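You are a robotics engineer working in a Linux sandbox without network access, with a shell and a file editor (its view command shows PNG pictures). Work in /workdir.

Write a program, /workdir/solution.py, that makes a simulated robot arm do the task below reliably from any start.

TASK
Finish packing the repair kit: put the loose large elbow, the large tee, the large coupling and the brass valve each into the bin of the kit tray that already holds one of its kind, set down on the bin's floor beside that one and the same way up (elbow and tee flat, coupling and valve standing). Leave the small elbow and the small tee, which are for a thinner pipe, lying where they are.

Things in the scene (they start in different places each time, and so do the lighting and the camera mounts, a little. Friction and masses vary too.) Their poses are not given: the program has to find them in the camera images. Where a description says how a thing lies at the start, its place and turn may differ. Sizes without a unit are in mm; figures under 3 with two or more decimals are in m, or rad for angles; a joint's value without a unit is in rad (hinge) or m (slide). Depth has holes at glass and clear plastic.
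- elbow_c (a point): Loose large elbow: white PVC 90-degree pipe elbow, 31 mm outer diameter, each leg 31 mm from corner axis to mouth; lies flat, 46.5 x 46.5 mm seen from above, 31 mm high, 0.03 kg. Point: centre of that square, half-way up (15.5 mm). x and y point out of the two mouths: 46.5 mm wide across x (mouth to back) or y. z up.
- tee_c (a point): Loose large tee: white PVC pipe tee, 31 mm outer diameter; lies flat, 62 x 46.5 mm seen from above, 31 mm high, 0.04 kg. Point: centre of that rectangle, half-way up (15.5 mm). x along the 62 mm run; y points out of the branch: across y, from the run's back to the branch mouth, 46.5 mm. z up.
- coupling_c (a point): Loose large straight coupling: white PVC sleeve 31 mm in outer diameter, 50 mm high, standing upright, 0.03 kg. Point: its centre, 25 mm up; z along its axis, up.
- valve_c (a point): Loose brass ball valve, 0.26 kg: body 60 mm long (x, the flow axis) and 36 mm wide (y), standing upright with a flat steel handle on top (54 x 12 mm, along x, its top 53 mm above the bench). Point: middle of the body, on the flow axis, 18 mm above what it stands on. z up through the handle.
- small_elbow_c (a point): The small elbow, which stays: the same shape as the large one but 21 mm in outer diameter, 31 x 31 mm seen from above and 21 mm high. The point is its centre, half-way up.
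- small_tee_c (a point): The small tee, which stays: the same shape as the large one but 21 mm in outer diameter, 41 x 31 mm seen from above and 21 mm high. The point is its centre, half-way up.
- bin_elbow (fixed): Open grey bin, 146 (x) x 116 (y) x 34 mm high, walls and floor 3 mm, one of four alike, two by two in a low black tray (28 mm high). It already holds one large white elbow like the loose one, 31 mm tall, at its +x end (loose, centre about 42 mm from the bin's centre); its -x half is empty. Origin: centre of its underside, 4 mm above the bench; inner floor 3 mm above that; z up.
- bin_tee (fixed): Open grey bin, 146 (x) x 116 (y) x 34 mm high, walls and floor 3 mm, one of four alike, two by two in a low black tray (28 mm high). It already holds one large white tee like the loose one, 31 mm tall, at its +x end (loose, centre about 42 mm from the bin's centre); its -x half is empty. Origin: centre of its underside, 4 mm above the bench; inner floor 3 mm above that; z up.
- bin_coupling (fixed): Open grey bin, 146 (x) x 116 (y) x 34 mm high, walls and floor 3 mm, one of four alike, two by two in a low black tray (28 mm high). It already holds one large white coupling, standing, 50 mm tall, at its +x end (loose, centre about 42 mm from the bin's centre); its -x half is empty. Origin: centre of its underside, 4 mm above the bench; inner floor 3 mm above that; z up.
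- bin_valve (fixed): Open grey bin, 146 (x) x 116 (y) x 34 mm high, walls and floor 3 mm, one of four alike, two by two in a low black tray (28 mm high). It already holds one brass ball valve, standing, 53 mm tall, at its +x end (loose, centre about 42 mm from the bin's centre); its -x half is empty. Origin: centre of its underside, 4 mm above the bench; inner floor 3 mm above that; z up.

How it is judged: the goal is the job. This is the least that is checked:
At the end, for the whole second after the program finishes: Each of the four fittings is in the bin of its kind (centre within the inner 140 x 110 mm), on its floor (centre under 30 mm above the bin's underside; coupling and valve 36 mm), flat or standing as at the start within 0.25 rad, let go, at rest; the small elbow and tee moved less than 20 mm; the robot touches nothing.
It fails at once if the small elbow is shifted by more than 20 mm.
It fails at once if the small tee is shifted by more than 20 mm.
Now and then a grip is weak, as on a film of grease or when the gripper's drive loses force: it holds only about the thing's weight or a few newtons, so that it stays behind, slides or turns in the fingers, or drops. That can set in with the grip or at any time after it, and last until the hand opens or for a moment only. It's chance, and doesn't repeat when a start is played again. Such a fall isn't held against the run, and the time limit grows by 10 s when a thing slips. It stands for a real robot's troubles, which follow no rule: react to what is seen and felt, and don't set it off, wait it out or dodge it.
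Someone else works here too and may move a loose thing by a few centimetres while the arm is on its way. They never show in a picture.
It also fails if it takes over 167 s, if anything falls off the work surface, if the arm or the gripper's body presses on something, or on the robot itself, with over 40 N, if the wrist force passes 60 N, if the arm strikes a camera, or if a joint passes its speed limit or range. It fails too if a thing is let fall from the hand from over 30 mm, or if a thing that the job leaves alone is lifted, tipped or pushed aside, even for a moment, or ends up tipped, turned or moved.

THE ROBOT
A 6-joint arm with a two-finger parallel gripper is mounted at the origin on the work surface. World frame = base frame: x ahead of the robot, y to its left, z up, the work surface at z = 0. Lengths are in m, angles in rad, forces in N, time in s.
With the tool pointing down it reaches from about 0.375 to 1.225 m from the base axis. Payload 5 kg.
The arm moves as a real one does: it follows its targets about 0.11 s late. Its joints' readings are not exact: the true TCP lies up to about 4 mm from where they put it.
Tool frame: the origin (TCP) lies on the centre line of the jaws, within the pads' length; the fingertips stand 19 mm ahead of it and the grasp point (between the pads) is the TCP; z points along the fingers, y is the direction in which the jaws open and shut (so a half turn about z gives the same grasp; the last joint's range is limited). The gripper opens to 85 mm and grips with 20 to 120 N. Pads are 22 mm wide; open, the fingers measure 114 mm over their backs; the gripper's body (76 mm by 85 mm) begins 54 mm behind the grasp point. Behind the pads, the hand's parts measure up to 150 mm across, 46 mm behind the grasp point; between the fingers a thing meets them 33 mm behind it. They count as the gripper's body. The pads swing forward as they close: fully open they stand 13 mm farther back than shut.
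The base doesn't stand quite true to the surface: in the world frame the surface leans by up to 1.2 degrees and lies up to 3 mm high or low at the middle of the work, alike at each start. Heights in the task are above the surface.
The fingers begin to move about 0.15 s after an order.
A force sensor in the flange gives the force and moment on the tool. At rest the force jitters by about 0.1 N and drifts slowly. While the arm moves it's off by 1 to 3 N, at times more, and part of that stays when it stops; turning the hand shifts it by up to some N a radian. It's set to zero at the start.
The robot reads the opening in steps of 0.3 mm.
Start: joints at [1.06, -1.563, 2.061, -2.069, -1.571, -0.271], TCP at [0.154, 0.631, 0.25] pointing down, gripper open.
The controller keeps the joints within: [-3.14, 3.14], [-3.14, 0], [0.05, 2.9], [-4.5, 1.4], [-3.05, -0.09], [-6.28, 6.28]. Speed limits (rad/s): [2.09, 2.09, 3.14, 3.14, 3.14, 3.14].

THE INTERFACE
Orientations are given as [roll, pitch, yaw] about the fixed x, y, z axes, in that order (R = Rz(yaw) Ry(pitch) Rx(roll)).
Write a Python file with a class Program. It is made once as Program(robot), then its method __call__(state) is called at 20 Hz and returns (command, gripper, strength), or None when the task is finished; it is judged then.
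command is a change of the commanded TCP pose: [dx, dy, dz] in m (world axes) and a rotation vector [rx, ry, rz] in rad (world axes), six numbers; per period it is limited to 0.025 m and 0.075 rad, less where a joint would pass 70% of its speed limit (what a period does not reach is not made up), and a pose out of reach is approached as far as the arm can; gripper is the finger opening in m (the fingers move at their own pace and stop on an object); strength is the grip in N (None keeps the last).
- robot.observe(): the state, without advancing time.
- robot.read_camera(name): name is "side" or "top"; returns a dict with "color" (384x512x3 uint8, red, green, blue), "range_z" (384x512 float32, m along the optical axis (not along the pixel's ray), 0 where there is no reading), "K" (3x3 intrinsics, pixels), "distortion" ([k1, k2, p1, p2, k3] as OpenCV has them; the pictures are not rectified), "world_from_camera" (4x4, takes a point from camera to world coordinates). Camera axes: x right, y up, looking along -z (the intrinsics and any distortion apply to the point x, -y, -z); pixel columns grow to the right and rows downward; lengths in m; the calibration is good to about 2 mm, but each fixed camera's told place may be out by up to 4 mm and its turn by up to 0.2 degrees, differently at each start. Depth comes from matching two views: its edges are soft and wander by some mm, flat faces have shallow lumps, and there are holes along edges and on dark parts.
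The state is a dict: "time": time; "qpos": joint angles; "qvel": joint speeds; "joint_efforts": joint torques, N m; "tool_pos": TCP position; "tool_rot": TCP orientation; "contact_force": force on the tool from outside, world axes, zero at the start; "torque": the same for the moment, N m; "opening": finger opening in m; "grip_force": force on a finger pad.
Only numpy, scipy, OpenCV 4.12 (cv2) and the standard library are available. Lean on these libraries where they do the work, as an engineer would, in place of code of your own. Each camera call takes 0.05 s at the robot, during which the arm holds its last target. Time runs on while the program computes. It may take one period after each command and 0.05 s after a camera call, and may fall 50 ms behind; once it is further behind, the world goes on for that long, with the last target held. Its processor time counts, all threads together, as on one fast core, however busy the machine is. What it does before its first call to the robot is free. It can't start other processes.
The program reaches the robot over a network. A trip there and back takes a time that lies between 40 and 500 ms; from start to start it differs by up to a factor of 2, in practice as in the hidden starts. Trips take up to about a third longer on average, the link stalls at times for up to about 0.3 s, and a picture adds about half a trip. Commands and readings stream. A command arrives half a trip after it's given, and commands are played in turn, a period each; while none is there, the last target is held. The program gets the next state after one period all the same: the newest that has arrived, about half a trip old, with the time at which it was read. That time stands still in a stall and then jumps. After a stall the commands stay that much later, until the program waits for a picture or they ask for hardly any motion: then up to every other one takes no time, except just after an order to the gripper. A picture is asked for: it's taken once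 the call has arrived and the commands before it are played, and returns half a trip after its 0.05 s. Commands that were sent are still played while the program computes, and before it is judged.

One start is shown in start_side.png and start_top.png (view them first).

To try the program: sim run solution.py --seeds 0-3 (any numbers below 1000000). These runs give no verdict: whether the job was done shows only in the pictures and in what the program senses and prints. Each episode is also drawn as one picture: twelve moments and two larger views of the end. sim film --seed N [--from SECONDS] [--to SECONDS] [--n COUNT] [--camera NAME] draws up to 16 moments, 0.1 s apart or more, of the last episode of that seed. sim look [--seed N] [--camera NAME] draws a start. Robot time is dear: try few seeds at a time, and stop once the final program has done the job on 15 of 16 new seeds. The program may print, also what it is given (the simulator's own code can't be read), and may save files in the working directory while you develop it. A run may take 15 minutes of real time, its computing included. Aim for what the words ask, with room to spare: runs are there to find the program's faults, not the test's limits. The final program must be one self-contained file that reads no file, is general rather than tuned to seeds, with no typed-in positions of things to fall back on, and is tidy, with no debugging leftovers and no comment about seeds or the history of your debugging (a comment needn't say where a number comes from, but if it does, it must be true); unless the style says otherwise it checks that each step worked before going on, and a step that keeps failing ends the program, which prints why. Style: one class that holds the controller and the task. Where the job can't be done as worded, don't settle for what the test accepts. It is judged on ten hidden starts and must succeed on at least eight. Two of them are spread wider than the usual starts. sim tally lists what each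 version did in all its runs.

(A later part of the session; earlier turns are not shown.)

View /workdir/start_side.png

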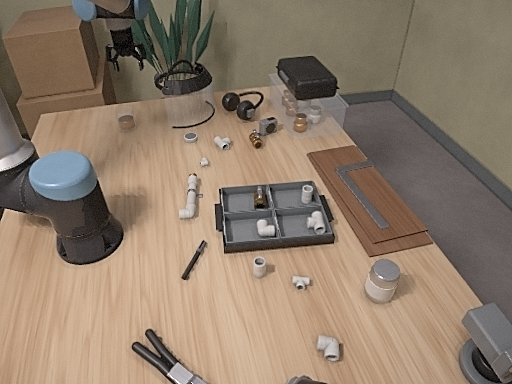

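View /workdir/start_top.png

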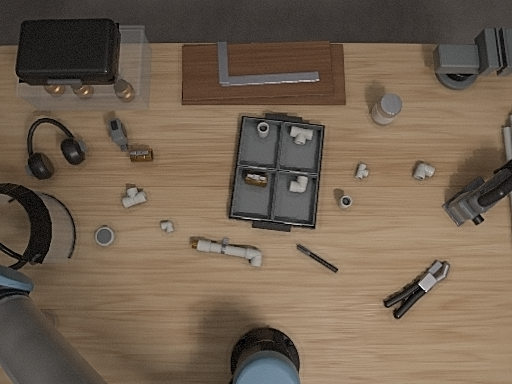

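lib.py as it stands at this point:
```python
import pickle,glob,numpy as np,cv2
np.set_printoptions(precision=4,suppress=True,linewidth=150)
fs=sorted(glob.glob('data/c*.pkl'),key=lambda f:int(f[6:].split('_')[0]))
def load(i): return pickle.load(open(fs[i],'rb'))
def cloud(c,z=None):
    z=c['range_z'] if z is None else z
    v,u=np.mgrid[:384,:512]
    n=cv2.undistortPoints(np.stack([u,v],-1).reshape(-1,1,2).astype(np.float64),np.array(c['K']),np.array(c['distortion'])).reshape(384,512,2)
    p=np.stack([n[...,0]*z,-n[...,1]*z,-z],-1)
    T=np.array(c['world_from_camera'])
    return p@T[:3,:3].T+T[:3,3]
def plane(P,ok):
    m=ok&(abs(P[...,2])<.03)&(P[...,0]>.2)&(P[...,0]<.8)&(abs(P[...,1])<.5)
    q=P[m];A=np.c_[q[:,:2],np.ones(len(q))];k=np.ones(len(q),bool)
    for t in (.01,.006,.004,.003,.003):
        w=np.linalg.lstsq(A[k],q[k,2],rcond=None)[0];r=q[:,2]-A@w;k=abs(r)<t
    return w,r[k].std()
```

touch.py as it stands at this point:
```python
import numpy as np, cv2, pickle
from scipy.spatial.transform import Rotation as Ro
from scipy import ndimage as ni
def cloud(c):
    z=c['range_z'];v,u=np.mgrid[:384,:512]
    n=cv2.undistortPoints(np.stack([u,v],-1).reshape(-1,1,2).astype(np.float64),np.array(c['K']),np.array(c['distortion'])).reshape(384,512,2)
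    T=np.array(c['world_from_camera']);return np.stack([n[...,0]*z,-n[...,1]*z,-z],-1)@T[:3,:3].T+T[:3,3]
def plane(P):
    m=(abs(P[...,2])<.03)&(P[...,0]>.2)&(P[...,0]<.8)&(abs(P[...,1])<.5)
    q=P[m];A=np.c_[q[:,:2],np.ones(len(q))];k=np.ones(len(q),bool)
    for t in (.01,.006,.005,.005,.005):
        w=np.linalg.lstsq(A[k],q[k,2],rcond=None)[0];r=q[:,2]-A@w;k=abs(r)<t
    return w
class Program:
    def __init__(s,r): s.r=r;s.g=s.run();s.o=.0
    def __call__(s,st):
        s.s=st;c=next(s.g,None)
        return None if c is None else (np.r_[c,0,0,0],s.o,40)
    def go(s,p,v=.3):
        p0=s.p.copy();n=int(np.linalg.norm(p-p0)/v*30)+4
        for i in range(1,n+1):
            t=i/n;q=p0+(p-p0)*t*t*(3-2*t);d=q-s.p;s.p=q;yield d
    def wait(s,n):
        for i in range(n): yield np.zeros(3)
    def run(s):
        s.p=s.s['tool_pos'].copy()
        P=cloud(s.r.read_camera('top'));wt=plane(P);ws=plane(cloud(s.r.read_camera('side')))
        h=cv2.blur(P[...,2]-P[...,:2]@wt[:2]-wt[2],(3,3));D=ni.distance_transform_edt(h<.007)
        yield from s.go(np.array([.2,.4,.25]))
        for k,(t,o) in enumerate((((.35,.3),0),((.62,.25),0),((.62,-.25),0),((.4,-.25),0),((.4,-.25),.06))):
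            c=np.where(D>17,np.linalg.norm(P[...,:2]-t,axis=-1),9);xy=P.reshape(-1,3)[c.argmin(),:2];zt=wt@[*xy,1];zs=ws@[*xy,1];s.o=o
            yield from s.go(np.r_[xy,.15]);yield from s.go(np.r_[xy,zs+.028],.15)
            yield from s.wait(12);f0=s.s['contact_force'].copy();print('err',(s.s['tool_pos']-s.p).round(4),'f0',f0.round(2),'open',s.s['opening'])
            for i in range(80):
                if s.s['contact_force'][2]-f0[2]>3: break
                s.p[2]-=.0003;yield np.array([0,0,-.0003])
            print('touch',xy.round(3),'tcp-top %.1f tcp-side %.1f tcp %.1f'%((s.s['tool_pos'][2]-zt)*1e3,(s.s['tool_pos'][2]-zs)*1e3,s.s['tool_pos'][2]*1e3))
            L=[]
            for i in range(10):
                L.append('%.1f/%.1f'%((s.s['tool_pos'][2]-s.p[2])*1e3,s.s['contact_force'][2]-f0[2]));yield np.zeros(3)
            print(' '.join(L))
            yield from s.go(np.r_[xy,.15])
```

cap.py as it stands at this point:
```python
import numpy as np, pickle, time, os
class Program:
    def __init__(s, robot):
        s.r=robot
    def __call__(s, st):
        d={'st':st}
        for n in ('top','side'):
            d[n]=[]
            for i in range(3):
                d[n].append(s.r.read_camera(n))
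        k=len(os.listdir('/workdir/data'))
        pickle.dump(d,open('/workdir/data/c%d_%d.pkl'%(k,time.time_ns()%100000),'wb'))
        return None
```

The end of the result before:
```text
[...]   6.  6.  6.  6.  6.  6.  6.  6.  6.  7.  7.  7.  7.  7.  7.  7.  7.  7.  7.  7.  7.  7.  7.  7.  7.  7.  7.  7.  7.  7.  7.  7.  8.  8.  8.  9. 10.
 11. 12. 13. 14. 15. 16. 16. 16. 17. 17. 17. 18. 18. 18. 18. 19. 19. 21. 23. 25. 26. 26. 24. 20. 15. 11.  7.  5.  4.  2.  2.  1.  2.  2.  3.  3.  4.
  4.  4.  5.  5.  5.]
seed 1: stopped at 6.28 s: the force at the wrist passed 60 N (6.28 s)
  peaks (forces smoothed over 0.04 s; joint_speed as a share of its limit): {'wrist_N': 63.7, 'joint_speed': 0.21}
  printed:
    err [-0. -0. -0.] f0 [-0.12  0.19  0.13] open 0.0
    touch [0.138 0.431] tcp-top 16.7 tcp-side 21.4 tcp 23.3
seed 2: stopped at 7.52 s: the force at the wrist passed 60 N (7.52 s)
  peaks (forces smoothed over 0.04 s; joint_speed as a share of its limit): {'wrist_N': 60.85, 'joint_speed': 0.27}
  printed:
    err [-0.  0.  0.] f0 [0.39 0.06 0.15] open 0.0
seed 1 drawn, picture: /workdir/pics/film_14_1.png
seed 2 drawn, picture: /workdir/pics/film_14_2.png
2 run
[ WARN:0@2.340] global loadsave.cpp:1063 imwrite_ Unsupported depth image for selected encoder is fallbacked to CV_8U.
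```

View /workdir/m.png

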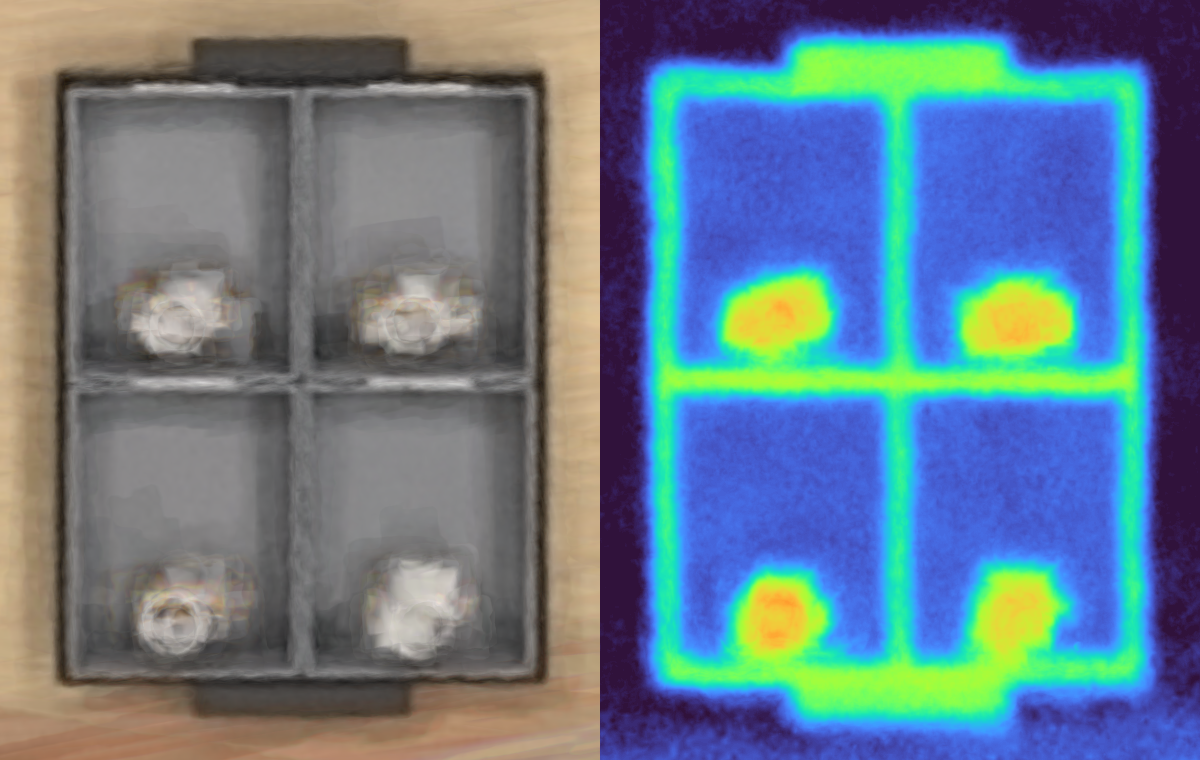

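```bash
cd /workdir; python3 - <<'E'
s=open('touch.py').read()
s=s.replace("(3,3));D=ni.distance_transform_edt(h<.007)","(5,5));D=ni.distance_transform_edt(h<.009)")
s=s.replace("(((.35,.3),0),((.62,.25),0),((.62,-.25),0),((.4,-.25),0),((.4,-.25),.06))","(((.4,.3),0),((.65,-.25),0),((.65,-.25),.046))")
s=s.replace("zs+.028","zs+.026-o*.05").replace("range(80)","range(200)").replace(".0003",".00007").replace(">3: break",">1.5: break").replace("range(10)","range(8)")
open('touch.py','w').write(s)
E
sim run touch.py --seeds 2-5
```

```text
seed 2: ran (38.78 s)
  peaks (forces smoothed over 0.04 s; joint_speed as a share of its limit): {'wrist_N': 32.54, 'joint_speed': 0.26}
  printed:
    err [-0. -0.  0.] f0 [-0.19 -0.1   0.52] open 0.0
    touch [0.382 0.241] tcp-top 12.4 tcp-side 17.7 tcp 22.4
    0.5/5.3 0.5/9.9 0.4/12.9 0.4/17.1 0.4/22.1 0.3/25.6 0.3/28.4 0.3/28.9
    err [-0.  0. -0.] f0 [-0.15  0.35  0.19] open 0.0
    touch [ 0.798 -0.303] tcp-top 11.3 tcp-side 16.7 tcp 18.1
    0.5/3.0 0.5/3.6 0.5/4.9 0.5/6.0 0.4/7.1 0.4/8.2 0.4/8.9 0.4/8.8
    err [-0.  0. -0.] f0 [0.53 0.13 0.59] open 0.045968
    touch [ 0.798 -0.303] tcp-top 8.9 tcp-side 14.3 tcp 15.8
    0.6/3.6 0.6/4.3 0.5/5.3 0.5/6.3 0.5/7.5 0.5/8.4 0.5/9.6 0.5/9.8
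seed 3: ran (29.32 s)
  peaks (forces smoothed over 0.04 s; joint_speed as a share of its limit): {'wrist_N': 23.38, 'joint_speed': 0.23}; upsets: ['elbow was moved 25 mm at 3.2 s']
  printed:
    err [-0. -0.  0.] f0 [0.11 0.15 0.32] open 0.0
    touch [0.534 0.242] tcp-top 15.9 tcp-side 22.9 tcp 23.4
    0.6/1.8 0.6/3.2 0.5/5.8 0.5/9.2 0.5/11.8 0.5/13.7 0.4/16.0 0.4/18.7
    err [-0.  0.  0.] f0 [-0.22 -0.27  0.16] open 0.0
    touch [ 0.586 -0.291] tcp-top 14.6 tcp-side 21.1 tcp 16.7
    0.6/3.6 0.6/5.2 0.6/6.6 0.6/6.6 0.6/8.1 0.5/9.4 0.5/13.7 0.5/17.2
    err [-0.  0. -0.] f0 [-0.05  0.08  0.47] open 0.045968
    touch [ 0.586 -0.291] tcp-top 12.2 tcp-side 18.7 tcp 14.3
    0.6/3.3 0.6/5.5 0.6/7.2 0.5/9.1 0.5/9.1 0.5/10.3 0.5/12.5 0.5/16.1
seed 4: ran (32.08 s)
  peaks (forces smoothed over 0.04 s; joint_speed as a share of its limit): {'wrist_N': 29.63, 'joint_speed': 0.3}
  printed:
    err [-0. -0.  0.] f0 [0.34 0.25 0.52] open 0.0
    touch [0.361 0.204] tcp-top 22.8 tcp-side 18.7 tcp 21.7
    0.4/3.2 0.4/4.7 0.4/11.2 0.3/16.6 0.3/21.3 0.3/24.7 0.3/26.5 0.2/26.9
    err [-0.  0. -0.] f0 [0.68 0.15 0.88] open 0.0
    touch [ 0.59  -0.376] tcp-top 22.4 tcp-side 20.8 tcp 15.7
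    0.5/1.8 0.5/4.0 0.4/5.8 0.4/7.3 0.4/8.7 0.4/10.3 0.4/12.0 0.4/11.9
    err [-0. -0. -0.] f0 [0.12 0.1  0.06] open 0.045968
    touch [ 0.59  -0.376] tcp-top 20.0 tcp-side 18.4 tcp 13.3
    0.5/2.5 0.5/4.5 0.4/6.5 0.4/7.6 0.4/8.7 0.4/11.5 0.3/12.6 0.3/12.3
seed 5: ran (35.62 s)
  peaks (forces smoothed over 0.04 s; joint_speed as a share of its limit): {'wrist_N': 31.84, 'joint_speed': 0.25}
  printed:
    err [-0. -0. -0.] f0 [ 0.21 -0.2   0.46] open 0.0
    touch [0.223 0.43 ] tcp-top 15.4 tcp-side 18.5 tcp 24.0
    0.5/4.6 0.5/10.5 0.4/15.7 0.4/18.7 0.4/22.5 0.4/25.5 0.3/27.9 0.3/28.2
    err [-0.  0. -0.] f0 [-0.09  0.05  0.35] open 0.0
    touch [ 0.86  -0.343] tcp-top 15.7 tcp-side 19.3 tcp 18.1
    0.6/2.1 0.5/3.1 0.5/4.0 0.5/5.0 0.5/6.0 0.5/6.8 0.4/7.9 0.4/8.0
    err [-0.0001  0.     -0.    ] f0 [0.1  0.07 0.48] open 0.045968
    touch [ 0.86  -0.343] tcp-top 13.3 tcp-side 17.0 tcp 15.8
    0.5/1.6 0.5/1.8 0.5/2.6 0.4/4.1 0.4/4.9 0.4/6.1 0.4/6.9 0.4/7.0
seed 2 drawn, picture: /workdir/pics/film_18_2.png
seed 3 drawn, picture: /workdir/pics/film_18_3.png
seed 4 drawn, picture: /workdir/pics/film_18_4.png
seed 5 drawn, picture: /workdir/pics/film_18_5.png
4 run
```

```bash
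cd /workdir; cat > head.py <<'E'
"""Packs the loose large elbow, tee, coupling and valve into their bins of the kit tray.

The program goes round one loop: look from a parked pose, move one fitting, park again.
It ends when a look shows every fitting in its bin, the right way up.

Positions are in the bench frame: world x and y, and z as the height above the bench.
"""
from collections import Counter
from types import SimpleNamespace

import cv2
import numpy as np
from scipy import ndimage
from scipy.spatial.transform import Rotation

X, Y, Z = np.eye(3)
PERIOD = 0.05

# Shapes are unions of parts: (form, centre, size, has the fitting's colour).
# The size of a "tube" is (axis, half length, radius, bore radius), of a "box" its half sizes.
PIPE, BORE = 0.0155, 0.0105
SHAPES = {
    "elbow": [("tube", (PIPE / 2, -PIPE / 2, 0), (0, PIPE, PIPE, BORE), True),
              ("tube", (-PIPE / 2, PIPE / 2, 0), (1, PIPE, PIPE, BORE), True),
              ("ball", (-PIPE / 2, -PIPE / 2, 0), PIPE, True)],
    "tee": [("tube", (0, -PIPE / 2, 0), (0, 2 * PIPE, PIPE, BORE), True),
            ("tube", (0, PIPE / 2, 0), (1, PIPE, PIPE, BORE), True)],
    "coupling": [("tube", (0, 0, 0), (2, 0.025, PIPE, BORE), True)],
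    "valve": [("tube", (0, 0, 0), (0, 0.030, 0.018, 0.0), True),
              ("tube", (0, 0, 0.022), (2, 0.010, 0.008, 0.0), True),
              ("box", (0, 0, 0.033), (0.027, 0.006, 0.002), False)],
}
SIZES = {"elbow": (0.0465, 0.0465, 0.031), "tee": (0.062, 0.0465, 0.031),
         "coupling": (0.031, 0.031, 0.050), "valve": (0.060, 0.036, 0.053)}

# The ways a fitting can rest, its proper one first:
# (rotation vector from the proper way up, height of its point, turn that repeats the shape).
QUARTER = np.pi / 2
RESTS = {
    "elbow": [((0, 0, 0), PIPE, 2 * np.pi), ((0, QUARTER, 0), 1.5 * PIPE, 2 * np.pi)],
    "tee": [((0, 0, 0), PIPE, 2 * np.pi), ((0, QUARTER, 0), 2 * PIPE, 2 * np.pi),
            ((-QUARTER, 0, 0), 1.5 * PIPE, np.pi)],
    "coupling": [((0, 0, 0), 0.025, 0.1), ((QUARTER, 0, 0), PIPE, np.pi)],
    "valve": [((0, 0, 0), 0.018, np.pi), ((QUARTER, 0, 0), 0.018, 2 * np.pi),
              ((0, QUARTER, 0), 0.030, 2 * np.pi)],
}

# The tray, about the centre of its underside. Pitch and outline were measured in the pictures.
BIN_PITCH = np.array([0.147, 0.117])
BIN_INNER = np.array([0.070, 0.055])
BIN_FLOOR, BIN_RIM = 0.007, 0.038
TRAY_HALF = np.array([0.152, 0.122])
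TRAY = ([("box", (0, 0, BIN_FLOOR / 2), (*TRAY_HALF, BIN_FLOOR / 2), True)]
        + [("box", (x, 0, BIN_RIM / 2), (0.004, TRAY_HALF[1], BIN_RIM / 2), True)
           for x in (-0.148, 0, 0.148)]
        + [("box", (0, y, BIN_RIM / 2), (TRAY_HALF[0], 0.004, BIN_RIM / 2), True)
           for y in (-0.118, 0, 0.118)]
        + [("box", (x, 0, 0.026), (0.009, 0.054, 0.002), True) for x in (-0.160, 0.160)])

# Vision.
HEIGHT_NOISE, COLOUR_NOISE = 0.008, 0.35    # weights of the two cues in a fit
GOOD_FIT = 0.12                             # largest misfit of an accepted fitting
REACH = (0.33, 1.0)                         # ring about the base that is searched
E
cat > vision.py <<'E'
    # ------------------------------------------------------------------ pictures

    def capture(self, name, frames):
        """Averages some frames into a view: heights above the bench and colour cues."""
        shots = [self.robot.read_camera(name) for _ in range(frames)]
        depths = np.array([shot["range_z"] for shot in shots])
        counts = (depths > 0).sum(axis=0)
        depth = (depths.sum(axis=0) / np.maximum(counts, 1)).astype(np.float32)
        valid = counts > 0
        if name not in self.cameras:
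            self.cameras[name] = self.calibrate(shots[0], depth)
        camera = self.cameras[name]
        depth = np.where(valid, depth, cv2.medianBlur(depth, 5))
        points = camera.origin + camera.rays * depth[..., None]
        height = np.where(depth > 0, points[..., 2], 0).astype(np.float32)

        colour = np.mean([shot["color"] for shot in shots], axis=0, dtype=np.float32)
        warmth = np.log((colour[..., 0] + 8) / (colour[..., 2] + 8))
        light = colour.mean(axis=2)
        bench = camera.bench & (np.abs(height) < 0.005)
        warmth -= np.median(warmth[bench])
        grey = self.ramp(warmth, -0.05, -0.23)
        threshold = np.full_like(light, 0.5 * np.median(light[bench]))
        if camera.tray.any():
            threshold[camera.tray] = 1.3 * np.percentile(light[camera.tray], 70)
        return SimpleNamespace(camera=camera, points=points, height=height, valid=depth > 0,
                               grey=grey, white=grey * self.ramp(light / threshold, 0.85, 1.15),
                               brass=self.ramp(warmth, 0.15, 0.5) * self.ramp(light, 20, 40))

    def calibrate(self, shot, depth):
        """Fits the bench's plane and expresses the camera's rays in the bench frame."""
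        K, lens = np.asarray(shot["K"], float), np.asarray(shot["distortion"], float)
        pose = np.asarray(shot["world_from_camera"], float)
        pixels = np.dstack(np.mgrid[:depth.shape[0], :depth.shape[1]][::-1]).astype(np.float32)
        flat = cv2.undistortPoints(pixels.reshape(-1, 1, 2), K, lens).reshape(pixels.shape)
        axes = pose[:3, :3] * [1, -1, -1]
        rays = np.dstack([flat, np.ones(depth.shape)]) @ axes.T
        points = pose[:3, 3] + rays * depth[..., None]
        bench = ((depth > 0) & (np.abs(points[..., 2]) < 0.03) & (points[..., 0] > 0.15)
                 & (np.hypot(points[..., 0], points[..., 1]) < 0.8))
        sample = points[bench][::3]
        design = np.c_[sample[:, :2], np.ones(len(sample))]
        keep = np.ones(len(sample), bool)
        for tolerance in (0.010, 0.006, 0.005, 0.004, 0.004):
            plane = np.linalg.lstsq(design[keep], sample[keep, 2], rcond=None)[0]
            keep = np.abs(sample[:, 2] - design @ plane) < tolerance
        shear = np.array([X, Y, [-plane[0], -plane[1], 1]])
        return SimpleNamespace(K=K, lens=lens, plane=plane, bench=bench, axes=shear @ axes,
                               origin=(shear @ pose[:3, 3] - plane[2] * Z).astype(np.float32),
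                               rays=(rays @ shear.T).astype(np.float32),
                               ground=np.zeros(depth.shape, np.float32),
                               tray=np.zeros(depth.shape, bool))

    @staticmethod
    def ramp(value, zero, one):
        return np.clip((value - zero) / (one - zero), 0, 1).astype(np.float32)

    @staticmethod
    def project(camera, points):
        """Pixel (column, row) of each point."""
        local = (np.reshape(points, (-1, 3)) - camera.origin) @ np.linalg.inv(camera.axes).T
        return cv2.projectPoints(local, np.zeros(3), np.zeros(3), camera.K, camera.lens)[0][:, 0]

    def window(self, camera, point, radius):
        """The part of the picture that shows a ball about the point."""
        column, row = np.round(self.project(camera, point)[0]).astype(int)
        half = int(radius * camera.K[0, 0] / np.linalg.norm(point - camera.origin) * 1.1) + 1
        rows, columns = camera.tray.shape
        row, column = np.clip(row, half, rows - half - 1), np.clip(column, half, columns - half - 1)
        return np.s_[row - half:row + half + 1, column - half:column + half + 1]

    # ------------------------------------------------------------------ shape models

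    @staticmethod
    def cast(parts, position, rotation, origin, rays):
        """Height at which each ray meets the shape (0 if it misses), and where it is coloured."""
        start = ((origin - position) @ rotation).astype(np.float32)
        d = rotation.T.astype(np.float32) @ rays.reshape(-1, 3).T
        d[np.abs(d) < 1e-6] = 1e-6
        nearest = np.full(d.shape[1], np.inf, np.float32)
        coloured = np.zeros(d.shape[1], bool)

        def slab(o, axis, half):
            middle, span = -o[axis] / d[axis], half / np.abs(d[axis])
            return middle - span, middle + span

        def round_span(o, axes, radius):
            a = (d[axes] ** 2).sum(axis=0)
            middle = -(o[axes] @ d[axes]) / a
            miss = ((o[axes, None] + middle * d[axes]) ** 2).sum(axis=0)
            span = np.where(miss < radius ** 2, np.sqrt(np.abs(radius ** 2 - miss) / a), -1)
            return middle - span, middle + span

        for form, centre, size, painted in parts:
            o = start - np.float32(centre)
            if form == "ball":
                spans = [round_span(o, [0, 1, 2], size)]
            elif form == "box":
                spans = [slab(o, axis, size[axis]) for axis in range(3)]
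            else:
                across = [axis for axis in range(3) if axis != size[0]]
                spans = [slab(o, size[0], size[1]), round_span(o, across, size[2])]
            enter, leave = np.max([s[0] for s in spans], 0), np.min([s[1] for s in spans], 0)
            if form == "tube" and size[3]:
                bore = round_span(o, across, size[3])
                painted = (enter < bore[0]) | (enter > bore[1])
                enter = np.where(painted, enter, bore[1])
            hit = (enter < leave) & (enter < nearest)
            nearest, coloured = np.where(hit, enter, nearest), np.where(hit, painted, coloured)
        height = np.maximum(origin[2] + nearest.reshape(rays.shape[:2]) * rays[..., 2], 0)
        return height, coloured.reshape(height.shape)

    def render(self, parts, position, rotation, camera, window, fine=False):
        """The height and colour pictures that a shape would give, softened as the real ones."""
        rays, ground = camera.rays[window], camera.ground[window]
        size = ground.shape[::-1]
        if fine:
            rays, ground = (cv2.resize(image, None, fx=2, fy=2) for image in (rays, ground))
        height, coloured = self.cast(parts, position, rotation, camera.origin, rays)
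        pair = np.dstack([np.maximum(height, ground), coloured & (height > ground)])
        pair = cv2.resize(pair.astype(np.float32), size, interpolation=cv2.INTER_AREA)
        return cv2.GaussianBlur(pair[..., 0], (0, 0), 1.0), cv2.GaussianBlur(pair[..., 1], (0, 0), 0.6)

    def refine(self, parts, position, rotation, view, cue, window, free=(0, 1, 5), turn_step=0.12):
        """Gauss-Newton fit of the free ones of a shape's x, y, z, roll, pitch and yaw.

        Returns position, rotation and misfit: the share of the shape's signal left unexplained.
        """
        seen = np.array([view.height[window] / HEIGHT_NOISE, cue[window] / COLOUR_NOISE])
        steps = np.diag([0.002] * 3 + [turn_step] * 3)[list(free)]

        def moved(change):
            return position + change[:3], Rotation.from_rotvec(change[3:]).as_matrix() @ rotation

        def predict(change):
            height, colour = self.render(parts, *moved(change), view.camera, window, parts is not TRAY)
            return np.array([height / HEIGHT_NOISE, colour / COLOUR_NOISE])

        for _ in range(len(free) + 2):
            model = predict(np.zeros(6))
            slopes = np.array([(predict(step) - predict(-step)).ravel() / 2 for step in steps]).T
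            error = ((seen - model) * view.valid[window]).ravel()
            weighted = slopes.T / (1 + (error / 2) ** 2)
            update = np.linalg.solve(weighted @ slopes + np.eye(len(free)), weighted @ error)
            position, rotation = moved(np.clip(update, -2.5, 2.5) @ steps)
            if np.abs(update).max() < 0.12:
                break
        model = predict(np.zeros(6))
        signal = model - [cv2.GaussianBlur(view.camera.ground[window], (0, 0), 1.0) / HEIGHT_NOISE,
                          np.zeros_like(model[1])]
        near = ndimage.binary_dilation(signal[0] > 1, iterations=3) & view.valid[window]
        misfit = ((seen - model)[:, near] ** 2).sum() / max((signal[:, near] ** 2).sum(), 1e-6)
        return position, rotation, misfit if near.any() else np.inf

    @staticmethod
    def turn(yaw):
        return Rotation.from_rotvec(yaw * Z).as_matrix()

    # ------------------------------------------------------------------ recognition

    def find_tray(self, top, side):
        """Locates the tray, and uses it to share the two cameras' placement errors evenly."""
        cell = 0.005
        grid = np.dstack(np.mgrid[0:1.1:cell, -0.7:0.7:cell])
        pixels = self.project(top.camera, np.dstack([grid, np.full(grid.shape[:2], 0.03)]))
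        walls = top.grey * self.ramp(top.height, 0.008, 0.02) * (top.height < 0.07)
        plan = cv2.remap(walls, pixels.reshape(grid.shape).astype(np.float32), None, cv2.INTER_LINEAR)
        half = 42
        offsets = np.dstack(np.mgrid[-half:half + 1, -half:half + 1]) * cell
        best = (-1,)
        for yaw in np.arange(0, np.pi, 0.05):
            local = np.abs(offsets @ self.turn(yaw)[:2, :2])
            wall = np.minimum(local, np.abs(local - BIN_PITCH)).min(axis=2) < 0.007
            template = wall & (local < TRAY_HALF).all(axis=2)
            scores = cv2.matchTemplate(plan, np.float32(template), cv2.TM_CCOEFF_NORMED)
            _, score, _, (column, row) = cv2.minMaxLoc(scores)
            best = max(best, (score, yaw, *grid[row + half, column + half]))
        if best[0] < 0.35:
            raise RuntimeError("the kit tray is not to be seen")

        position, rotation = np.array([*best[2:], 0]), self.turn(best[1])
        fits = [self.refine(TRAY, position, rotation, view, view.grey,
                            self.window(view.camera, position, 0.2), turn_step=0.015)
                for view in (top, side)]
        self.tray = SimpleNamespace(position=(fits[0][0] + fits[1][0]) / 2, rotation=fits[0][1])
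        for view, (position, rotation, _) in zip((top, side), fits):
            camera = view.camera
            camera.origin += np.float32(self.tray.position - position)
            window = self.window(camera, self.tray.position, 0.22)
            camera.ground[window] = self.cast(TRAY, self.tray.position, rotation, camera.origin,
                                              camera.rays[window])[0]
            camera.tray = ndimage.binary_dilation(camera.ground > 0)

    def in_tray(self, position):
        """The x and y of a place in the tray's frame."""
        return ((position - self.tray.position) @ self.tray.rotation)[..., :2]

    def floor_under(self, position):
        return BIN_FLOOR if (np.abs(self.in_tray(position)) < TRAY_HALF).all() else 0.0

    def find_lumps(self, view, cue):
        """Places where something of a fitting's height has the cue's colour."""
        above = view.height - cv2.GaussianBlur(view.camera.ground, (0, 0), 1.0)
        raised = cue * self.ramp(above, 0.008, 0.02) * (view.height < 0.1)
        density = cv2.GaussianBlur(raised, (0, 0), 4.0)
        peaks = (density == cv2.dilate(density, np.ones((9, 9)))) & (density > 0.2)
        lumps = []
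        for row, column in np.argwhere(peaks):
            patch = np.s_[max(row - 5, 0):row + 6, max(column - 5, 0):column + 6]
            top, ray = np.percentile(view.height[patch], 85), view.camera.rays[row, column]
            place = view.camera.origin + ray * (0.7 * top - view.camera.origin[2]) / ray[2]
            if 0.022 < top < 0.085 and REACH[0] < np.hypot(*place[:2]) < REACH[1]:
                lumps.append(np.array([place[0], place[1], top]))
        return lumps

    def match(self, view, kind, rest, place):
        """Fits one kind of fitting, resting in one way, near a place."""
        tilt, height, repeat = RESTS[kind][rest]
        camera, cue = view.camera, view.brass if kind == "valve" else view.white
        position = np.array([*place[:2], self.floor_under(place) + height])
        window, shift = self.window(camera, position, 0.055), 5
        ground = cv2.GaussianBlur(camera.ground[window], (0, 0), 1.0)

        def signal(heights, colour):
            above = np.clip(heights - ground, 0, 0.05)
            return np.dstack([above / HEIGHT_NOISE, colour / COLOUR_NOISE])

        seen = cv2.copyMakeBorder(signal(view.height[window], cue[window]), *[shift] * 4,
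                                  cv2.BORDER_CONSTANT)
        best = None
        for yaw in np.arange(0, repeat, np.pi / 8):
            rotation = self.turn(yaw) @ Rotation.from_rotvec(tilt).as_matrix()
            model = signal(*self.render(SHAPES[kind], position, rotation, camera, window))
            gains = 2 * cv2.matchTemplate(seen, model, cv2.TM_CCORR) - (model ** 2).sum()
            _, gain, _, corner = cv2.minMaxLoc(gains)
            if best is None or gain > best[0]:
                best = gain, rotation, np.array(corner) - shift
        pixels = self.project(camera, position + 0.01 * np.array([0 * X, X, Y]))
        position[:2] += 0.01 * np.linalg.solve((pixels[1:] - pixels[0]).T, best[2])
        position, rotation, misfit = self.refine(SHAPES[kind], position, best[1], view, cue, window)
        return SimpleNamespace(kind=kind, rest=rest, position=position, rotation=rotation, misfit=misfit)
E
cat > t.py <<'E'
from lib import *
import time,sys
cv2.setNumThreads(1)
exec(open('head.py').read()+'\nclass Program:\n'+open('vision.py').read())
class R:
    def __init__(s,d): s.d=d;s.i=0
    def read_camera(s,n): s.i+=1;return s.d[n][s.i%3]
for i in range(12):
    p=Program();p.robot=R(load(i));p.cameras={}
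    t=time.process_time();top=p.capture('top',3);side=p.capture('side',3);t1=time.process_time()
    o=top.camera.origin.copy();p.find_tray(top,side);t2=time.process_time()
    top=p.capture('top',3);side=p.capture('side',3)
    out=[]
    for cue,kinds in ((top.white,('elbow','tee','coupling')),(top.brass,('valve',))):
        for l in p.find_lumps(top,cue):
            f=sorted([p.match(top,k,0,l) for k in kinds],key=lambda f:f.misfit);out.append((f,l))
    t3=time.process_time()
    print(i,'shift',top.camera.origin-o,p.tray.position,'t %.2f %.2f %.2f'%(t1-t,t2-t1,t3-t2),len(out))
    for f,l in sorted(out,key=lambda a:a[0][0].misfit)[:11]:
        g=f[0];s=p.refine(SHAPES[g.kind],g.position,g.rotation,side,side.brass if g.kind=='valve' else side.white,p.window(side.camera,g.position,.055))
        print('   %-8s %s h%.0f %s %s | side %s %.0f %.2f'%(g.kind,'T' if p.floor_under(g.position) else ' ',l[2]*1e3,g.position[:2].round(3),' '.join('%.3f'%k.misfit for k in f),((s[0]-g.position)[:2]*1e3).round(1),np.degrees(Rotation.from_matrix(s[1]@g.rotation.T).as_rotvec()[2]),s[2]))
E
OMP_NUM_THREADS=1 OPENBLAS_NUM_THREADS=1 python3 t.py
```

```text
0 shift [ 0.0014 -0.0042  0.    ] [0.541  0.0157 0.    ] t 0.12 0.30 1.34 18
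   tee        h29 [0.363 0.344] 0.034 0.182 0.686 | side [0.6 2.9] -1 0.08
   elbow      h29 [0.485 0.275] 0.040 0.136 0.435 | side [ 1.8 -0.2] 5 0.12
   elbow    T h39 [0.5   0.076] 0.092 0.176 0.548 | side [-0.4  1.2] -2 0.17
   valve      h42 [ 0.628 -0.333] 0.108 | side [ 1.7 -2.8] 1 0.12
   tee      T h36 [0.645 0.093] 0.110 0.144 0.502 | side [0.9 2.6] -0 0.15
   coupling   h35 [ 0.28  -0.318] 0.128 0.350 0.507 | side [1.6 0.6] 0 0.15
   coupling T h42 [ 0.521 -0.052] 0.168 0.402 0.505 | side [1.5 1.4] -0 0.25
   tee        h29 [ 0.37  -0.744] 0.205 0.369 0.476 | side [0. 0.] 0 inf
   elbow      h23 [ 0.276 -0.404] 0.239 0.276 0.507 | side [-0.3 -2.8] -5 0.27
   tee        h25 [ 0.289 -0.74 ] 0.325 0.397 0.470 | side [0. 0.] 0 inf
   tee        h46 [ 0.629 -0.334] 0.411 0.553 0.635 | side [-0.8  2.2] 10 0.59
1 shift [-0.0014 -0.001   0.    ] [ 0.5817 -0.0154  0.    ] t 0.11 0.29 1.43 19
   tee        h31 [ 0.407 -0.215] 0.023 0.139 0.819 | side [-0.3 -2.4] 1 0.06
   elbow      h29 [0.525 0.247] 0.032 0.178 0.413 | side [1.5 0.9] -3 0.12
   valve      h44 [0.469 0.341] 0.077 | side [-2.4 -3.6] -3 0.14
   tee      T h35 [ 0.686 -0.089] 0.094 0.140 0.508 | side [-0.1 -0.2] -1 0.14
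   elbow    T h37 [0.708 0.023] 0.096 0.183 0.437 | side [0.7 1.6] 2 0.16
   coupling   h37 [ 0.352 -0.291] 0.132 0.323 0.437 | side [-0.  -2.6] -0 0.15
   elbow      h29 [0.36 0.04] 0.142 0.238 0.954 | side [-0.7  1.7] 1 0.18
   coupling T h42 [ 0.54  -0.067] 0.210 0.432 0.476 | side [ 0.5 -1.1] 0 0.27
   elbow      h30 [0.346 0.168] 0.337 0.355 0.670 | side [-1.1 -3.7] -11 0.34
   elbow      h26 [0.355 0.12 ] 0.373 0.376 0.907 | side [-1.5  0.8] -14 0.41
   tee        h48 [0.468 0.341] 0.452 0.546 0.805 | side [-0.4  8.6] -14 0.67
2 shift [-0.001   0.0007  0.    ] [0.5072 0.0164 0.    ] t 0.08 0.25 1.23 18
   elbow      h31 [ 0.45 -0.37] 0.025 0.132 0.438 | side [1.5 0.6] -2 0.06
   tee        h29 [ 0.488 -0.204] 0.038 0.176 0.635 | side [1.1 0.3] -0 0.06
   valve      h44 [ 0.633 -0.222] 0.102 | side [ 1.2 -5.3] 0 0.07
   tee      T h36 [0.632 0.059] 0.115 0.157 0.594 | side [0.1 0.2] 0 0.28
   elbow    T h37 [ 0.469 -0.033] 0.132 0.213 0.568 | side [0.3 2.7] 0 0.35
   coupling   h34 [0.492 0.31 ] 0.198 0.421 0.550 | side [-1.4  2. ] 0 0.24
   tee        h34 [ 0.176 -0.744] 0.231 0.274 0.467 | side [0. 0.] 0 inf
   elbow      h23 [ 0.263 -0.4  ] 0.253 0.292 0.551 | side [-0.8 -2.7] 5 0.27
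   tee        h49 [ 0.632 -0.227] 0.501 0.609 0.630 | side [5.5 7.7] -5 0.52
   elbow      h44 [ 0.317 -0.745] 0.554 0.569 0.659 | side [0. 0.] 0 inf
   tee        h47 [ 0.372 -0.749] 0.769 0.784 0.874 | side [0. 0.] 0 inf
3 shift [0.0001 0.0007 0.    ] [ 0.5939 -0.0027  0.    ] t 0.08 0.26 1.08 16
   tee        h30 [0.332 0.363] 0.026 0.179 0.633 | side [-1.2  3.5] 1 0.18
   elbow      h28 [ 0.531 -0.474] 0.045 0.170 0.405 | side [2.4 1.9] -3 0.04
   elbow    T h37 [ 0.552 -0.059] 0.090 0.177 0.491 | side [1.8 2.6] -1 0.16
   valve      h47 [0.586 0.339] 0.091 | side [0.3 3.2] -2 0.19
   tee      T h39 [0.573 0.069] 0.123 0.163 0.595 | side [1.9 1.2] 3 0.20
   valve    T h48 [ 0.7   -0.075] 0.133 | side [-1.7 -1.4] -3 0.28
   coupling T h42 [0.719 0.038] 0.152 0.390 0.472 | side [-0.3  3.5] 0 0.22
   coupling   h35 [ 0.332 -0.305] 0.154 0.317 0.448 | side [2.5 1.6] -0 0.16
   elbow      h24 [ 0.243 -0.392] 0.270 0.277 0.556 | side [-0.4 -1.6] -2 0.25
   tee        h43 [ 0.63  -0.752] 0.282 0.323 0.490 | side [0. 0.] 0 inf
   tee        h51 [0.584 0.342] 0.497 0.603 0.758 | side [2.  5.2] -3 0.69
4 shift [0.0001 0.0011 0.    ] [0.5876 0.0178 0.    ] t 0.10 0.25 1.36 20
   elbow      h29 [0.468 0.25 ] 0.027 0.123 0.589 | side [0.2 2.8] -3 0.11
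   tee        h30 [ 0.424 -0.319] 0.040 0.141 0.590 | side [ 1.4 -2.8] -2 0.05
   tee      T h38 [ 0.55  -0.032] 0.074 0.150 0.692 | side [2.  1.3] 1 0.15
   elbow    T h37 [ 0.699 -0.055] 0.090 0.197 0.374 | side [5.  1.4] 5 0.20
   valve      h42 [ 0.466 -0.165] 0.124 | side [ 5.8 -5. ] 2 0.07
   coupling   h38 [0.45  0.433] 0.175 0.255 0.406 | side [-1.5  2.3] 0 0.31
   coupling T h44 [0.563 0.074] 0.236 0.435 0.500 | side [0.3 0.7] -0 0.27
   elbow      h24 [ 0.258 -0.392] 0.263 0.283 0.538 | side [-1.7 -3.7] 6 0.25
   tee        h36 [ 0.352 -0.743] 0.279 0.360 0.497 | side [0. 0.] 0 inf
   elbow      h30 [0.325 0.168] 0.288 0.307 0.658 | side [-0.7 -1.4] -16 0.33
   tee        h41 [ 0.422 -0.747] 0.381 0.410 0.623 | side [0. 0.] 0 inf
5 shift [0.0004 0.0005 0.    ] [ 0.5174 -0.0231  0.    ] t 0.09 0.25 0.91 16
   elbow      h30 [0.446 0.234] 0.039 0.123 0.601 | side [1.  3.2] 0 0.12
   valve      h48 [ 0.32  -0.287] 0.070 | side [0.3 2.1] -2 0.12
   tee        h29 [0.538 0.376] 0.078 0.157 0.521 | side [3.6 2.4] -3 0.12
   tee      T h36 [0.484 0.038] 0.125 0.204 0.813 | side [1.2 2.3] -4 0.23
   elbow    T h38 [0.633 0.038] 0.146 0.244 0.465 | side [0.6 2. ] -4 0.32
   tee        h23 [ 0.634 -0.749] 0.153 0.222 0.444 | side [0. 0.] 0 inf
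   coupling   h39 [0.53  0.463] 0.159 0.261 0.365 | side [0.  2.5] -0 0.29
   elbow      h22 [ 0.21  -0.394] 0.272 0.308 0.561 | side [-1.1 -0.8] -3 0.25
   elbow      h29 [0.303 0.13 ] 0.317 0.345 0.775 | side [ 1.9 -0.3] -15 0.35
   tee        h49 [ 0.316 -0.287] 0.477 0.574 0.923 | side [0. 4.] 6 0.64
   tee        h60 [0.63  0.392] 1.284 1.703 1.747 | side [-0.4  8.6] -2 2.26
6 shift [-0.0001 -0.0004  0.    ] [ 0.5193 -0.0148  0.    ] t 0.07 0.19 1.12 18
   tee        h29 [ 0.413 -0.245] 0.035 0.121 0.679 | side [ 0.2 -1.4] -2 0.07
   elbow      h31 [ 0.509 -0.298] 0.039 0.137 0.411 | side [1.6 1.6] -3 0.06
   elbow    T h35 [0.628 0.055] 0.084 0.182 0.412 | side [1.2 5. ] -3 0.10
   tee      T h37 [0.482 0.039] 0.123 0.164 0.795 | side [-1.1  1.6] -1 0.10
   coupling   h35 [0.458 0.328] 0.141 0.314 0.438 | side [0.3 6.5] -0 0.18
   coupling T h45 [ 0.643 -0.065] 0.166 0.372 0.430 | side [0.1 2.9] 0 0.12
   elbow      h23 [ 0.214 -0.451] 0.272 0.279 0.511 | side [-1.8 -2.4] 6 0.23
   tee        h36 [ 0.111 -0.749] 0.282 0.339 0.459 | side [0. 0.] 0 inf
   tee        h49 [0.433 0.195] 0.447 0.511 1.116 | side [ 3.2 10.3] -11 0.61
   tee      T h54 [ 0.491 -0.082] 0.458 0.554 1.125 | side [0.8 3.5] -3 0.55
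   elbow      h46 [ 0.282 -0.749] 0.551 0.569 0.671 | side [0. 0.] 0 inf
7 shift [0.0017 0.0024 0.    ] [0.5078 0.0028 0.    ] t 0.08 0.21 0.99 17
   tee        h31 [ 0.599 -0.22 ] 0.031 0.210 0.610 | side [ 0.4 -1.8] -1 0.10
   elbow      h29 [0.439 0.257] 0.058 0.179 0.548 | side [0.2 5.8] -2 0.05
   elbow    T h37 [ 0.474 -0.052] 0.078 0.175 0.715 | side [0.1 0.7] -1 0.13
   valve      h42 [ 0.377 -0.28 ] 0.100 | side [-0.8 -1.1] 1 0.10
   tee      T h36 [ 0.621 -0.057] 0.117 0.163 0.584 | side [1.4 2.5] -2 0.10
   coupling   h36 [0.528 0.387] 0.133 0.269 0.413 | side [0.1 2.2] 0 0.12
   tee        h24 [ 0.271 -0.744] 0.164 0.331 0.469 | side [0. 0.] 0 inf
   tee        h30 [ 0.406 -0.745] 0.221 0.324 0.518 | side [0. 0.] 0 inf
   elbow      h24 [ 0.215 -0.445] 0.247 0.312 0.477 | side [-4.  -1.1] 2 0.24
   tee        h49 [ 0.374 -0.279] 0.456 0.528 0.933 | side [-1.8  4.1] 9 0.60
   tee      T h56 [0.49  0.063] 0.480 0.552 1.237 | side [-0.9  2. ] -6 0.64
8 shift [-0.0011  0.0011  0.    ] [0.5785 0.0219 0.    ] t 0.09 0.25 1.16 16
   tee        h30 [0.59  0.283] 0.027 0.204 0.535 | side [0.6 4.8] 0 0.06
   elbow      h29 [0.477 0.22 ] 0.040 0.166 0.547 | side [-0.3  2.3] 3 0.12
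   valve      h43 [0.488 0.365] 0.087 | side [ 0.4 -3.1] 11 0.16
   tee      T h37 [0.702 0.075] 0.134 0.174 0.436 | side [0.3 1.8] -1 0.18
   coupling   h36 [ 0.438 -0.171] 0.177 0.305 0.424 | side [0.2 1.3] 0 0.17
   elbow    T h35 [0.554 0.079] 0.192 0.271 0.549 | side [0.3 2.2] -7 0.25
   elbow      h24 [ 0.223 -0.461] 0.261 0.273 0.525 | side [-0.8  0.4] -11 0.24
   elbow      h30 [0.334 0.132] 0.300 0.343 0.671 | side [ 2.7 -4.2] -10 0.35
   elbow      h27 [0.326 0.083] 0.358 0.366 1.043 | side [ 1.6 -0.1] -23 0.46
   tee      T h54 [ 0.539 -0.038] 0.463 0.555 0.815 | side [-0.2  2.3] -5 0.63
   tee        h49 [0.487 0.365] 0.477 0.568 0.819 | side [1.6 6.7] -10 0.90
9 shift [-0.0034  0.001   0.    ] [ 0.5952 -0.0117  0.    ] t 0.09 0.29 1.24 17
   elbow      h28 [ 0.548 -0.255] 0.051 0.217 0.437 | side [ 0.2 -0.4] -3 0.08
   tee        h26 [0.638 0.174] 0.069 0.137 0.556 | side [-0.5  1.1] -2 0.14
   valve      h46 [0.389 0.279] 0.072 | side [-2.3 -4. ] 3 0.17
   tee      T h37 [ 0.57  -0.073] 0.092 0.135 0.635 | side [-1.4  1.9] 1 0.14
   elbow    T h38 [ 0.721 -0.051] 0.111 0.211 0.285 | side [-3.3  3.2] 1 0.22
   coupling   h37 [ 0.495 -0.218] 0.150 0.297 0.453 | side [-0.7  0.8] 0 0.19
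   coupling T h43 [0.703 0.061] 0.153 0.360 0.440 | side [-1.8  2.6] -0 0.29
   elbow      h25 [ 0.265 -0.445] 0.263 0.285 0.487 | side [-0.6 -0.5] 2 0.25
   tee        h36 [ 0.416 -0.747] 0.316 0.401 0.561 | side [0. 0.] 0 inf
   tee        h48 [0.39  0.276] 0.442 0.529 0.935 | side [-2.5  7.1] 8 0.95
   coupling   h57 [0.701 0.638] 0.772 0.924 1.050 | side [-3.8 12. ] 0 1.37
10 shift [0.0024 0.0015 0.    ] [0.5121 0.0339 0.    ] t 0.09 0.31 1.20 17
   elbow      h29 [0.415 0.307] 0.049 0.177 0.444 | side [-1.2  2.8] 4 0.08
   tee        h28 [0.527 0.38 ] 0.061 0.188 0.449 | side [1.3 4. ] -1 0.07
   elbow    T h39 [0.638 0.071] 0.076 0.148 0.500 | side [0.4 1.4] -0 0.12
   tee      T h35 [ 0.469 -0.013] 0.087 0.162 0.782 | side [0.9 1.9] 1 0.14
   valve      h43 [ 0.577 -0.368] 0.091 | side [-0.3 -0.2] 6 0.14
   coupling   h36 [ 0.292 -0.328] 0.135 0.320 0.450 | side [-0.7 -0.4] -0 0.13
   coupling T h41 [0.492 0.096] 0.153 0.379 0.463 | side [ 0.4 -0.5] -0 0.24
   elbow      h23 [ 0.256 -0.404] 0.253 0.313 0.516 | side [-0.5 -2.3] 10 0.25
   elbow      h28 [0.316 0.157] 0.347 0.370 0.637 | side [ 1.5 -2. ] -13 0.32
   elbow      h46 [ 0.645 -0.749] 0.395 0.416 0.514 | side [0. 0.] 0 inf
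   tee        h22 [ 0.22  -0.344] 0.443 0.484 0.499 | side [-0.9 -0.7] -0 0.43
11 shift [-0.0007  0.0027  0.    ] [ 0.5979 -0.0174  0.    ] t 0.09 0.25 1.39 19
   elbow      h32 [ 0.447 -0.285] 0.040 0.167 0.552 | side [1.1 2.3] 2 0.09
   tee        h29 [ 0.639 -0.307] 0.045 0.124 0.443 | side [0.5 1.2] 1 0.06
   elbow    T h36 [0.722 0.032] 0.048 0.135 0.462 | side [-0.4  2.4] -2 0.16
   tee      T h37 [0.573 0.048] 0.069 0.174 0.695 | side [1.1 3.9] 0 0.14
   coupling T h41 [ 0.704 -0.094] 0.110 0.353 0.430 | side [0.4 1.5] 0 0.21
   coupling   h38 [0.319 0.358] 0.174 0.305 0.521 | side [1.5 5.3] -0 0.35
   elbow      h24 [ 0.217 -0.46 ] 0.262 0.266 0.489 | side [ 1.  -0.2] 13 0.20
   elbow      h29 [0.325 0.163] 0.324 0.327 0.642 | side [1.4 0.5] -12 0.36
   tee        h47 [0.403 0.333] 0.497 0.588 0.662 | side [1.7 3. ] 7 0.67
   tee        h45 [ 0.136 -0.746] 0.499 0.590 0.747 | side [0. 0.] 0 inf
   tee        h46 [ 0.25 -0.75] 0.602 0.610 0.819 | side [0. 0.] 0 inf
```

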